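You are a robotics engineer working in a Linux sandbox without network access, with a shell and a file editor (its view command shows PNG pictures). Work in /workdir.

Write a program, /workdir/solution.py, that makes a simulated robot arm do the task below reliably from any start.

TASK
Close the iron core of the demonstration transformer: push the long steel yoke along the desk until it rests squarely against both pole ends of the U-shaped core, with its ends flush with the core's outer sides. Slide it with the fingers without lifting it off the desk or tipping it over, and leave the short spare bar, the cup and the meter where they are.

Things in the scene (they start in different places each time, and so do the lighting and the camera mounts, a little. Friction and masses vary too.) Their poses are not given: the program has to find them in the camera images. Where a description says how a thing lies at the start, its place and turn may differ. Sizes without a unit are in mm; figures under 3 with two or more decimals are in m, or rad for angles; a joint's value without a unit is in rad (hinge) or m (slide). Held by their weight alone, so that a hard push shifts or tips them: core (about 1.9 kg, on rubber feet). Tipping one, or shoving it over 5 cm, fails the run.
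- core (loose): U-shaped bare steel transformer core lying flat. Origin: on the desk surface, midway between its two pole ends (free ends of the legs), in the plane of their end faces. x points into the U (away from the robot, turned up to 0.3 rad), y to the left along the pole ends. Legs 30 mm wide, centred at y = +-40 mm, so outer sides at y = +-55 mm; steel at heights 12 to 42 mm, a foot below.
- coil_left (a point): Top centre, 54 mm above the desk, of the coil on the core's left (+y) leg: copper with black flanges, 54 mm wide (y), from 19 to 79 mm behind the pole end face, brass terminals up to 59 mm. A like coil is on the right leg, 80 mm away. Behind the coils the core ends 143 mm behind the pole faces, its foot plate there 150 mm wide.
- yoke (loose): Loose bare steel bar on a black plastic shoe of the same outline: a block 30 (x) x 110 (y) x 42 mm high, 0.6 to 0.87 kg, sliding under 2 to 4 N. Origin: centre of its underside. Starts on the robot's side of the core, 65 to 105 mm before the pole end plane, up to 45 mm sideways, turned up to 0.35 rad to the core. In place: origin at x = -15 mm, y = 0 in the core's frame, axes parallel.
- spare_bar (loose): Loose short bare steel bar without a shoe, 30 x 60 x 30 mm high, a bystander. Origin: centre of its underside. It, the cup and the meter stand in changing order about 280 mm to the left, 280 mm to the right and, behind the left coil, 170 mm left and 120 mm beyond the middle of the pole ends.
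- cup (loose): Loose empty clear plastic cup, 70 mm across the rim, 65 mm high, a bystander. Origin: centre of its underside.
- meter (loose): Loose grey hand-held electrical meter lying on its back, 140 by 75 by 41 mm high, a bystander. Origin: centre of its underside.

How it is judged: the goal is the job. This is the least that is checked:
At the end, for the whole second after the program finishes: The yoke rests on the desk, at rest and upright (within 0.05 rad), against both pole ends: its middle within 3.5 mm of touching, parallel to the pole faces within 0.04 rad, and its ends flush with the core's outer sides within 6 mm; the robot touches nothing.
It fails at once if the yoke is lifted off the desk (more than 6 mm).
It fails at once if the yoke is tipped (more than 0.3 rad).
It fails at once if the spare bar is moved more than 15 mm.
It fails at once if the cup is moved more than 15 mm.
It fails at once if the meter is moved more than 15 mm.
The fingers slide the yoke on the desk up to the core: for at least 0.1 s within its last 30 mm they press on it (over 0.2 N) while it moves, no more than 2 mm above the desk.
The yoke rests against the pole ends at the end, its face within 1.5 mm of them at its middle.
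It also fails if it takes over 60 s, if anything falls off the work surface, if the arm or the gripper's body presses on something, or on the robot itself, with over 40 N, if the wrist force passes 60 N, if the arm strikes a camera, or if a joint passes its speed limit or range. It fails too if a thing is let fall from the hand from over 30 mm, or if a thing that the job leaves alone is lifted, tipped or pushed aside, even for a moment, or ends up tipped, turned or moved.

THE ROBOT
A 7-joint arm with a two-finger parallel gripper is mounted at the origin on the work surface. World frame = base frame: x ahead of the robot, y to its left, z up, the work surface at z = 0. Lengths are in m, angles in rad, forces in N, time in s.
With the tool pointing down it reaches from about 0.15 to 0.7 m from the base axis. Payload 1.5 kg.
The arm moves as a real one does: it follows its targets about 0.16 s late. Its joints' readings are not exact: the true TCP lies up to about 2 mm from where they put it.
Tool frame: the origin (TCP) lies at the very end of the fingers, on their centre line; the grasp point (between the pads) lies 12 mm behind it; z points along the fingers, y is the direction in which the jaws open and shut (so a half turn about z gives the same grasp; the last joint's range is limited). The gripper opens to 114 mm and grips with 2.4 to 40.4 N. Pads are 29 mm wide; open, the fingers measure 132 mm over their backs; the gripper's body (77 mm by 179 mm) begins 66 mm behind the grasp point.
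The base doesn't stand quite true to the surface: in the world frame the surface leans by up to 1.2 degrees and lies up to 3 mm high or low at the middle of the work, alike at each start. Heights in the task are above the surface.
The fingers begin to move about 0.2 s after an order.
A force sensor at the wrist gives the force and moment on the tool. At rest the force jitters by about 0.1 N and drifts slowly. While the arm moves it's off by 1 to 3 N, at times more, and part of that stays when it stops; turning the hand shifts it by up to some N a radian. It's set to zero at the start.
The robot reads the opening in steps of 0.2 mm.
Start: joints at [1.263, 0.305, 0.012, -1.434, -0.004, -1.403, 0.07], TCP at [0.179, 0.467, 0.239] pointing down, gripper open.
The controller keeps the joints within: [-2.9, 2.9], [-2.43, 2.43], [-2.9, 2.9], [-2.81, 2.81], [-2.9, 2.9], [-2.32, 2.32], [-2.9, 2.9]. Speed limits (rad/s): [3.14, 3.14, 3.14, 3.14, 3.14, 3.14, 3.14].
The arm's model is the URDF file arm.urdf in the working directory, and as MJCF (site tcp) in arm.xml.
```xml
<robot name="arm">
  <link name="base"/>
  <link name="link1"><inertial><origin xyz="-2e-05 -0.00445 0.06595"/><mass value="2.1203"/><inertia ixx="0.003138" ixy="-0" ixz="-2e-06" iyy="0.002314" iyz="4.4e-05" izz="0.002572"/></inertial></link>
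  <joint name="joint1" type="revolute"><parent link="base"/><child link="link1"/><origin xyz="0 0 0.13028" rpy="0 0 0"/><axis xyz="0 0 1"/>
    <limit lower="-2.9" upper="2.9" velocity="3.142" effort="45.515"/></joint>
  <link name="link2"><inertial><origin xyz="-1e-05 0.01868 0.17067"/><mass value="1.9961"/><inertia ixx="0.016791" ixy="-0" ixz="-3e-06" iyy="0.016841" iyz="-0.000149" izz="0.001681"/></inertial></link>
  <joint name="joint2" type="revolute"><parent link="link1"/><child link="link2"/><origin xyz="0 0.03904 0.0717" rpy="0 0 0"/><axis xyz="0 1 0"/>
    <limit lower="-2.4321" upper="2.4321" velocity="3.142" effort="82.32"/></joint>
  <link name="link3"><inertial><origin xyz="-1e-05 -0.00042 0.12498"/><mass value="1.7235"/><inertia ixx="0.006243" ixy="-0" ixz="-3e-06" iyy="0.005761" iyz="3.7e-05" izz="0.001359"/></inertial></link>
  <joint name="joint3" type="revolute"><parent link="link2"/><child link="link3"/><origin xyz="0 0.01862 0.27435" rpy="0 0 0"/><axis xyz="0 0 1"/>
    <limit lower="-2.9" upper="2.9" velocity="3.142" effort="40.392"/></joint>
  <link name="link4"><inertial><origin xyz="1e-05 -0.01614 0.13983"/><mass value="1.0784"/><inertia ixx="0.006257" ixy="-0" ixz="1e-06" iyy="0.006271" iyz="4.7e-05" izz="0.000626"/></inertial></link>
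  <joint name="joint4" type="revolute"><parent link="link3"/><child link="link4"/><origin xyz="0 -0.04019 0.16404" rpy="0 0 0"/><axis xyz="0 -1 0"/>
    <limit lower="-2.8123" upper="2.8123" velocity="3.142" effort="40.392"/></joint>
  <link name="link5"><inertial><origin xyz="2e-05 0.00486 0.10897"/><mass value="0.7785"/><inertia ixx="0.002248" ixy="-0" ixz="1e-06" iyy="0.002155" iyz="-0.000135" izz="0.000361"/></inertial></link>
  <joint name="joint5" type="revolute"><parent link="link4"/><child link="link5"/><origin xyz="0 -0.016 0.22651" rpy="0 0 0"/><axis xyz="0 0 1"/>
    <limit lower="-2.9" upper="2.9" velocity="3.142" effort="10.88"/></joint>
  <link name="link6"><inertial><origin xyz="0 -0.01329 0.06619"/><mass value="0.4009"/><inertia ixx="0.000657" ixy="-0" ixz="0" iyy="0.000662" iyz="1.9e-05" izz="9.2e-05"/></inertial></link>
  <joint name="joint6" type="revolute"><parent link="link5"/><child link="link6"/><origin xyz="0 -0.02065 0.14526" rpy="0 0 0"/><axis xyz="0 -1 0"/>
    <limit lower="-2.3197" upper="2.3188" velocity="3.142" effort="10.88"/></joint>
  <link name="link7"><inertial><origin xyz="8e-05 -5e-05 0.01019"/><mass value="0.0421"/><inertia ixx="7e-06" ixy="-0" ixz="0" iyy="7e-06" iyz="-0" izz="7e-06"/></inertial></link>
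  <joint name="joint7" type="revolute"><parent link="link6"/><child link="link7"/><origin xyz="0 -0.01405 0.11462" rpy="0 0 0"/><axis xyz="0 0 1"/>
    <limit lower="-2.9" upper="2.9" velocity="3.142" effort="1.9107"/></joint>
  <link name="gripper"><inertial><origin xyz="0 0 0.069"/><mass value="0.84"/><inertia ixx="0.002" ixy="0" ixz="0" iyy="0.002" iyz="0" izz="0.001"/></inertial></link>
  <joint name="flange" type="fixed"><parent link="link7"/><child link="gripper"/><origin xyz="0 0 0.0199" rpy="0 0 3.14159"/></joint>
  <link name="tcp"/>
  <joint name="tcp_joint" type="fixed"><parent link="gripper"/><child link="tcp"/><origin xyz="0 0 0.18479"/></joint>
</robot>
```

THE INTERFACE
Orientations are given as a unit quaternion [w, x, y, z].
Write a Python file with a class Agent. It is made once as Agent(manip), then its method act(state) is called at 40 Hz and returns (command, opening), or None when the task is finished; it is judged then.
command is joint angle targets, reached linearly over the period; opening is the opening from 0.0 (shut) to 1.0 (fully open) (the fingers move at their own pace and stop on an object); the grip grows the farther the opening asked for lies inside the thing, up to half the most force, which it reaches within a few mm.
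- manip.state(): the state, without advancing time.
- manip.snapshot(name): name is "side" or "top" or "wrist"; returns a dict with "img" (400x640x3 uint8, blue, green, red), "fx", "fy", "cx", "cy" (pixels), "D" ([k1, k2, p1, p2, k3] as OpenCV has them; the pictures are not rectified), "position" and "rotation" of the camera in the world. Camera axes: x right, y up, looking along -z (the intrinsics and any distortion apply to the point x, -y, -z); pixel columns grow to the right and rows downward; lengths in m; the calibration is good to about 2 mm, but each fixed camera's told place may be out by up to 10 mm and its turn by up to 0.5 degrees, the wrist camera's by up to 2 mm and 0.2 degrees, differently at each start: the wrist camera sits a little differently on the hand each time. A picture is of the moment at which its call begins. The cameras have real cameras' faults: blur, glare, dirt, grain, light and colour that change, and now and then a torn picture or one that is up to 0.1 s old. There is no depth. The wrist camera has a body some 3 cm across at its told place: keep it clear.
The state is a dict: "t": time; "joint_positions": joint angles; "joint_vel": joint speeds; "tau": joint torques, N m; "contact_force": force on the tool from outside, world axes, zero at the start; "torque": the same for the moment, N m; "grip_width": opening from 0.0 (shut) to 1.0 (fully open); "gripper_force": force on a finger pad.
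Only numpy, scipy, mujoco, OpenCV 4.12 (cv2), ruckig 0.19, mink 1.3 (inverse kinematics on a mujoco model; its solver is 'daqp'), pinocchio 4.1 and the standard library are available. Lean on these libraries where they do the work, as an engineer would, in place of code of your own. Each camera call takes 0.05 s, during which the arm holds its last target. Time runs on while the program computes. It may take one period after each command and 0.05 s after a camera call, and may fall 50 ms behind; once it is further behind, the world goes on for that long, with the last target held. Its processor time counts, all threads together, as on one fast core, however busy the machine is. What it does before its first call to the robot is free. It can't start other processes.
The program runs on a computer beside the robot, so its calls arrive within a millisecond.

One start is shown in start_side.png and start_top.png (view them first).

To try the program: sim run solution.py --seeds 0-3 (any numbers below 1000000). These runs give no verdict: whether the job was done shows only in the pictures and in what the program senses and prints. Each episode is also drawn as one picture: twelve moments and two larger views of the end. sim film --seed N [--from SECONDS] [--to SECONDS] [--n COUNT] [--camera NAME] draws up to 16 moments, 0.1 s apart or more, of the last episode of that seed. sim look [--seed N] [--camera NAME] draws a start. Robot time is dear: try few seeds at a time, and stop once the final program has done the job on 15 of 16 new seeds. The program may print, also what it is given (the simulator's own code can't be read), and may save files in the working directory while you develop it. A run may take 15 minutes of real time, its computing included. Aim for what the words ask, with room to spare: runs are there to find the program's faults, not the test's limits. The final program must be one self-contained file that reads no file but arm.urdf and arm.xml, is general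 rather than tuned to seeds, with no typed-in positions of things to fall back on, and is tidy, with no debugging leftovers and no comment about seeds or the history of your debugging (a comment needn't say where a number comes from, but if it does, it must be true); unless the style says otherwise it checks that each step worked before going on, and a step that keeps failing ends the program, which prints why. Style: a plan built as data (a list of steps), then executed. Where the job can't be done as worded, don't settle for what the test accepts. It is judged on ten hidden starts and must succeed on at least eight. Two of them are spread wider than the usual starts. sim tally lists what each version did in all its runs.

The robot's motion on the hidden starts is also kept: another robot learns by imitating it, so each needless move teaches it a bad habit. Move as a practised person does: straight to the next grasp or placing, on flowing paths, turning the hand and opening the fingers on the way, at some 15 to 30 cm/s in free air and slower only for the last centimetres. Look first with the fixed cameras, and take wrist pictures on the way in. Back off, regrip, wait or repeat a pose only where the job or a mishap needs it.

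```bash
cd /workdir; ls -la; cat arm.xml; sim --help
```

View /workdir/start_side.png

View /workdir/start_top.png

```text
total 560
drwxr-xr-x  3 agent agent   4096 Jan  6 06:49 .
drwxr-xr-x 23 root  root    4096 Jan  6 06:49 ..
-rw-r--r--  1 agent agent   3461 Jan  1  1970 arm.urdf
-rw-r--r--  1 agent agent   2403 Jan  1  1970 arm.xml
drwxr-xr-x  2 agent agent   4096 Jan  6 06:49 pics
-rw-r--r--  1 agent agent 231829 Jan  1  1970 start_side.png
-rw-r--r--  1 agent agent 319473 Jan  1  1970 start_top.png
<mujoco model="arm">
  <compiler angle="radian" eulerseq="XYZ"/>
  <worldbody>
    <body name="link1" pos="0 0 0.13028" euler="0 0 0">
      <joint name="joint1" axis="0 0 1" range="-2.9 2.9" armature="0.22"/>
      <inertial pos="-2e-05 -0.00445 0.06595" mass="2.1203" fullinertia="0.003138 0.002314 0.002572 -0 -2e-06 4.4e-05"/>
      <body name="link2" pos="0 0.03904 0.0717" euler="0 0 0">
        <joint name="joint2" axis="0 1 0" range="-2.4321 2.4321" armature="0.391"/>
        <inertial pos="-1e-05 0.01868 0.17067" mass="1.9961" fullinertia="0.016791 0.016841 0.001681 -0 -3e-06 -0.000149"/>
        <body name="link3" pos="0 0.01862 0.27435" euler="0 0 0">
          <joint name="joint3" axis="0 0 1" range="-2.9 2.9" armature="0.102"/>
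          <inertial pos="-1e-05 -0.00042 0.12498" mass="1.7235" fullinertia="0.006243 0.005761 0.001359 -0 -3e-06 3.7e-05"/>
          <body name="link4" pos="0 -0.04019 0.16404" euler="0 0 0">
            <joint name="joint4" axis="0 -1 0" range="-2.8123 2.8123" armature="0.101"/>
            <inertial pos="1e-05 -0.01614 0.13983" mass="1.0784" fullinertia="0.006257 0.006271 0.000626 -0 1e-06 4.7e-05"/>
            <body name="link5" pos="0 -0.016 0.22651" euler="0 0 0">
              <joint name="joint5" axis="0 0 1" range="-2.9 2.9" armature="0.0219"/>
              <inertial pos="2e-05 0.00486 0.10897" mass="0.7785" fullinertia="0.002248 0.002155 0.000361 -0 1e-06 -0.000135"/>
              <body name="link6" pos="0 -0.02065 0.14526" euler="0 0 0">
                <joint name="joint6" axis="0 -1 0" range="-2.3197 2.3188" armature="0.0215"/>
                <inertial pos="0 -0.01329 0.06619" mass="0.4009" fullinertia="0.000657 0.000662 9.2e-05 -0 0 1.9e-05"/>
                <body name="link7" pos="0 -0.01405 0.11462" euler="0 0 0">
                  <joint name="joint7" axis="0 0 1" range="-2.9 2.9" armature="0.00223"/>
                  <inertial pos="8e-05 -5e-05 0.01019" mass="0.0421" fullinertia="7e-06 7e-06 7e-06 -0 0 -0"/>
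                  <body name="gripper" pos="0 0 0.0199" euler="0 0 3.14159">
                    <inertial pos="0 0 0.069" mass="0.84" diaginertia="0.002 0.002 0.001"/>
                    <site name="tcp" pos="0 0 0.18479"/>
                  </body>
                </body>
              </body>
            </body>
          </body>
        </body>
      </body>
    </body>
  </worldbody>
</mujoco>usage: sim [-h] {run,look,film,tally} ...

positional arguments:
  {run,look,film,tally}

options:
  -h, --help            show this help message and exit
```

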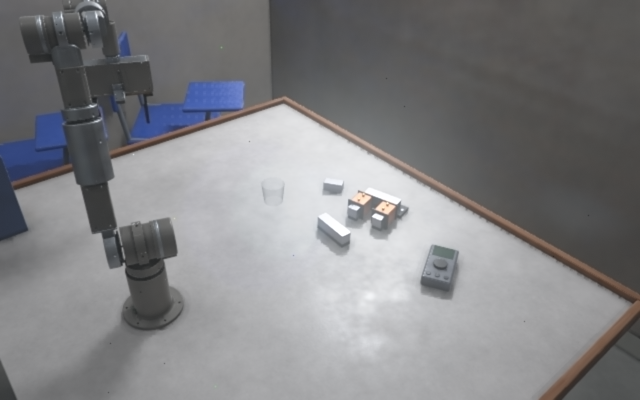

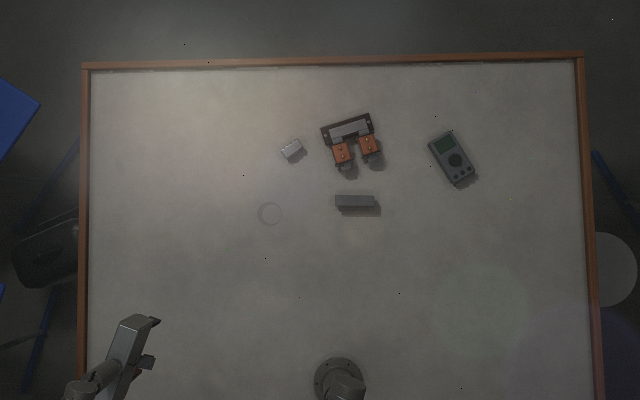

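```bash
cd /workdir; for c in run look film tally; do sim $c --help; done; ls pics; nproc; python -c "import sys;print(sys.version)"; pip list 2>/dev/null
```

```text
usage: sim run [-h] [--seeds SEEDS] [--film] program

positional arguments:
  program

options:
  -h, --help     show this help message and exit
  --seeds SEEDS
  --film
usage: sim look [-h] [--seed SEED] [--camera CAMERA]

options:
  -h, --help       show this help message and exit
  --seed SEED
  --camera CAMERA
usage: sim film [-h] [--seed SEED] [--from START] [--to STOP] [--n N]
                [--camera CAMERA]

options:
  -h, --help       show this help message and exit
  --seed SEED
  --from START
  --to STOP
  --n N
  --camera CAMERA
usage: sim tally [-h] [program]

positional arguments:
  program

options:
  -h, --help  show this help message and exit
4
3.13.15 (main, Aug  5 2026, 12:25:43) [GCC 15.3.0]
```

```bash
cd /workdir; mkdir -p dev; cat > dev/p0.py <<'E'
import numpy as np, pickle, mujoco, time, os
class Agent:
    def __init__(s,m):
        s.m=m
    def act(s,st):
        d={n:s.m.snapshot(n) for n in ("top","side","wrist")}
        d['st']=st
        print(st)
        for n in ("top","side","wrist"): print(n,{k:v for k,v in d[n].items() if k!='img'})
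        pickle.dump(d,open('dev/p0_%d.pkl'%(time.time()*1000),'wb'))
        return None
E
sim run dev/p0.py --seeds 0-1; ls dev pics
```

```text
seed 0: ran (1.56 s, 0.11 s of it while the program computed)
  peaks (forces smoothed over 0.04 s; joint_speed as a share of its limit): {'wrist_N': 0.19, 'joint_speed': 0.01}
  printed:
    {'t': 0.0, 'joint_positions': array([ 1.26218000e+00,  3.04893205e-01,  1.45518380e-02, -1.43872577e+00,
            1.30699731e-03, -1.40272877e+00,  6.77514039e-02]), 'joint_vel': array([-6.85005135e-03, -1.27534467e-03, -3.12768001e-04,  4.37912501e-05,
            7.70095183e-03,  3.05022246e-03, -8.97769602e-04]), 'tau': array([ 4.10908470e-02, -1.96290502e+01, -5.73523253e-01,  8.29921275e+00,
           -4.73552896e-01, -1.88160674e-01,  4.08078833e-03]), 'contact_force': array([0., 0., 0.]), 'torque': array([-0.00166265, -0.00107546, -0.00250089]), 'gripper_force': 0.0, 'grip_width': 0.9997198879551822}
    top {'fx': 489.59, 'fy': 489.59, 'cx': 316.41, 'cy': 177.19, 'D': array([0., 0., 0., 0., 0.]), 'position': array([0.49171118, 0.05554007, 1.41939954]), 'rotation': array([-0.70330217, -0.01608605,  0.02691684,  0.71019911])}
    side {'fx': 537.64, 'fy': 537.64, 'cx': 319.5, 'cy': 199.5, 'D': array([0., 0., 0., 0., 0.]), 'position': array([-0.27042138, -0.92532061,  0.92327884]), 'rotation': array([ 0.82980473,  0.43675703, -0.16864661, -0.30368689])}
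    wrist {'fx': 357.35555555555555, 'fy': 359.7666666666667, 'cx': 319.5, 'cy': 199.5, 'D': array([-0.06538,  0.06   ,  0.     ,  0.     ,  0.     ]), 'position': array([0.19112138, 0.54609066, 0.4019425 ]), 'rotation': array([ 0.97377316, -0.13884834,  0.02786074, -0.17807512])}
seed 1: ran (1.45 s)
  peaks (forces smoothed over 0.04 s; joint_speed as a share of its limit): {'wrist_N': 0.19, 'joint_speed': 0.01}
  printed:
    {'t': 0.0, 'joint_positions': array([ 1.26218705e+00,  3.04899659e-01,  1.45420160e-02, -1.43873279e+00,
            1.30898685e-03, -1.40271014e+00,  6.77374831e-02]), 'joint_vel': array([-0.00668814, -0.00086414,  0.00179971,  0.00100166,  0.00783994,
            0.00220977, -0.00058055]), 'tau': array([ 4.16649913e-02, -1.96247780e+01, -5.71469460e-01,  8.30429831e+00,
           -4.69747293e-01, -1.86519858e-01,  4.01389749e-03]), 'contact_force': array([0., 0., 0.]), 'torque': array([ 0.0024679 , -0.00564645,  0.00167056]), 'gripper_force': 0.0, 'grip_width': 0.9997198879551822}
    top {'fx': 489.59, 'fy': 489.59, 'cx': 316.41, 'cy': 177.19, 'D': array([0., 0., 0., 0., 0.]), 'position': array([0.46922741, 0.06786784, 1.43707587]), 'rotation': array([-0.69966499, -0.02137387,  0.02775505,  0.71361174])}
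    side {'fx': 537.64, 'fy': 537.64, 'cx': 319.5, 'cy': 199.5, 'D': array([0., 0., 0., 0., 0.]), 'position': array([-0.2707686 , -0.9112033 ,  0.93798397]), 'rotation': array([ 0.82630104,  0.43482875, -0.16081025, -0.31982904])}
    wrist {'fx': 357.35555555555555, 'fy': 359.7666666666667, 'cx': 319.5, 'cy': 199.5, 'D': array([-0.06538,  0.06   ,  0.     ,  0.     ,  0.     ]), 'position': array([0.1911232 , 0.54608973, 0.40194228]), 'rotation': array([ 0.97377316, -0.13884834,  0.02786074, -0.17807512])}
2 run
dev:
p0.py
p0_1799218228419.pkl
p0_1799218228711.pkl

pics:
```

```bash
cd /workdir; cat > dev/a.py <<'E'
import pickle,glob,cv2,numpy as np,mujoco
from scipy.spatial.transform import Rotation as R
np.set_printoptions(precision=4,suppress=True)
m=mujoco.MjModel.from_xml_path('arm.xml');d=mujoco.MjData(m)
ims=[]
for f in sorted(glob.glob('dev/p0_*.pkl')):
    p=pickle.load(open(f,'rb'));d.qpos[:]=p['st']['joint_positions'];mujoco.mj_kinematics(m,d)
    Rt=d.site_xmat[0].reshape(3,3);pt=d.site_xpos[0]
    w=p['wrist'];Rc=R.from_quat(w['rotation'],scalar_first=True).as_matrix()
    print(pt,Rt,Rt.T@(w['position']-pt),Rt.T@Rc,sep='\n')
    ims.append(np.hstack([p[n]['img'] for n in('top','side','wrist')]))
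cv2.imwrite('dev/v.png',np.vstack(ims))
E
python dev/a.py
```

View /workdir/dev/v.png

```text
[0.176  0.4661 0.2365]
[[ 0.3548  0.9349 -0.0068]
 [ 0.9349 -0.3548 -0.0029]
 [-0.0051 -0.0053 -1.    ]]
[ 0.0793 -0.0151 -0.1658]
[[ 0.0003  0.9613  0.2754]
 [ 1.     -0.0001 -0.0006]
 [-0.0005  0.2754 -0.9613]]
[0.176  0.4661 0.2365]
[[ 0.3548  0.9349 -0.0068]
 [ 0.9349 -0.3548 -0.0029]
 [-0.0051 -0.0053 -1.    ]]
[ 0.0793 -0.0151 -0.1658]
[[ 0.0003  0.9613  0.2754]
 [ 1.     -0.0001 -0.0006]
 [-0.0005  0.2754 -0.9613]]
```

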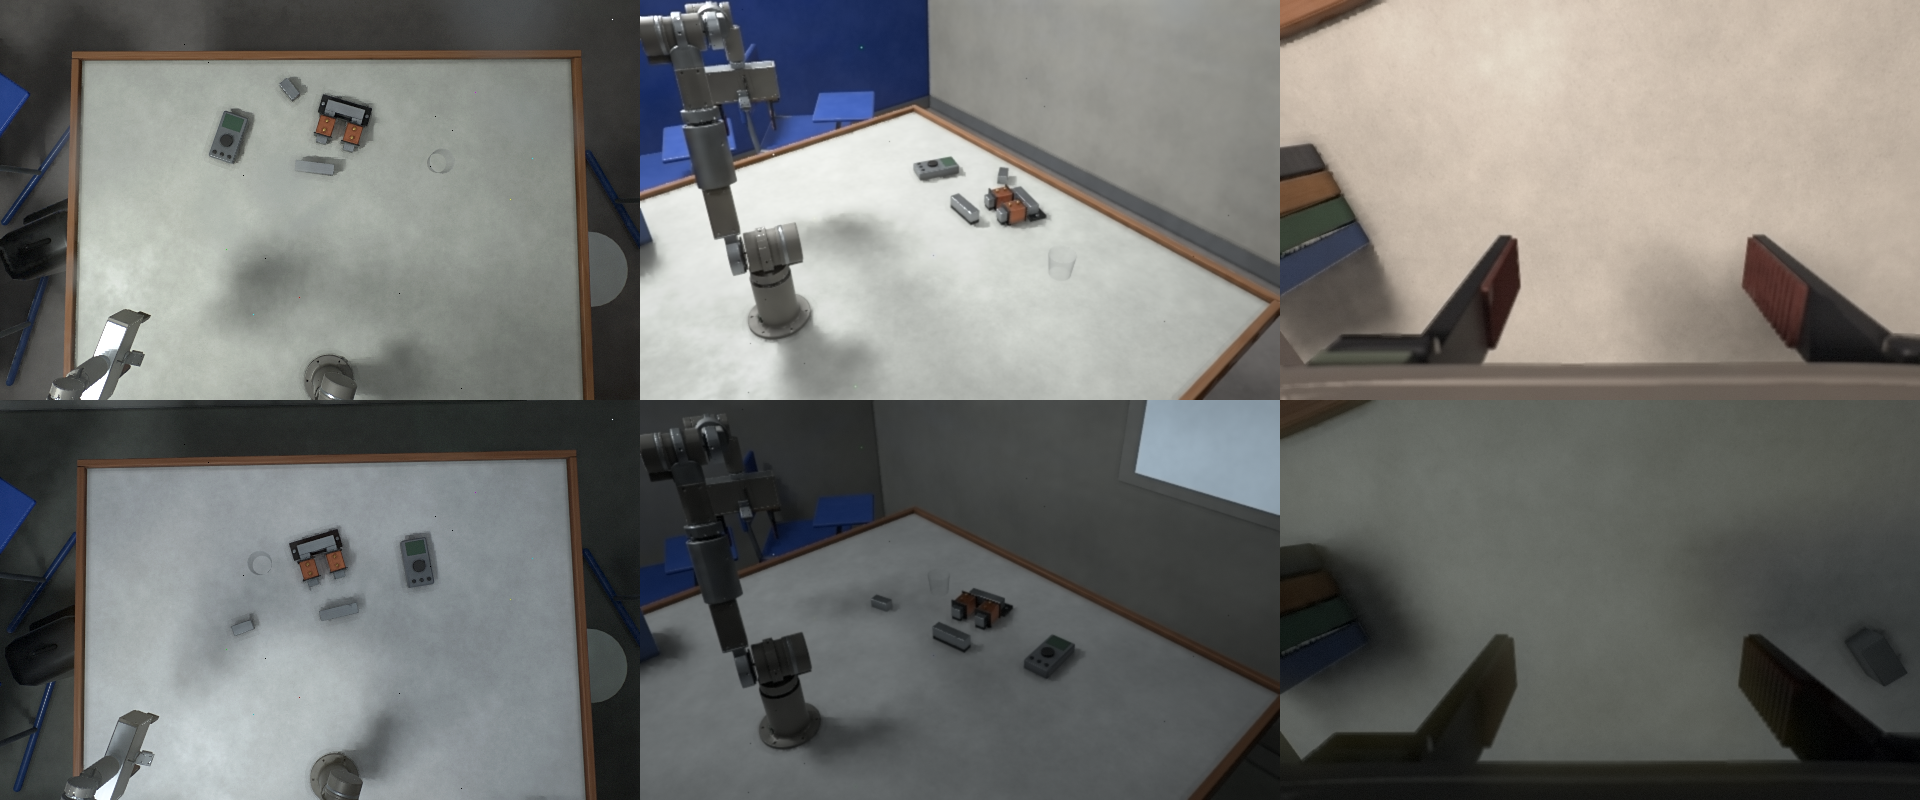

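```bash
cd /workdir; sim look --seed 2; sim look --seed 3 --camera top; ls -la pics; cat > dev/a.py <<'E'
import pickle,glob,cv2,numpy as np
ps=[pickle.load(open(f,'rb')) for f in sorted(glob.glob('dev/p0_*.pkl'))]
z=lambda im,x,y:cv2.resize(im[y-55:y+55,x-70:x+70],None,fx=6,fy=6,interpolation=cv2.INTER_CUBIC)
a=np.hstack([z(ps[0]['top']['img'],335,132),z(ps[0]['side']['img'],360,205)])
b=np.hstack([z(ps[1]['top']['img'],325,175),z(ps[1]['side']['img'],330,220)*2])
cv2.imwrite('dev/v.png',np.vstack([a,b]))
E
python dev/a.py
```

View /workdir/dev/v.png

```text
picture: /workdir/pics/look_1.png
picture: /workdir/pics/look_2.png
total 600
drwxr-xr-x 2 agent agent   4096 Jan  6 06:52 .
drwxr-xr-x 4 agent agent   4096 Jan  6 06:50 ..
-rw-r--r-- 1 agent agent 245598 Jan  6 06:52 look_1.png
-rw-r--r-- 1 agent agent 359234 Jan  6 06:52 look_2.png
```

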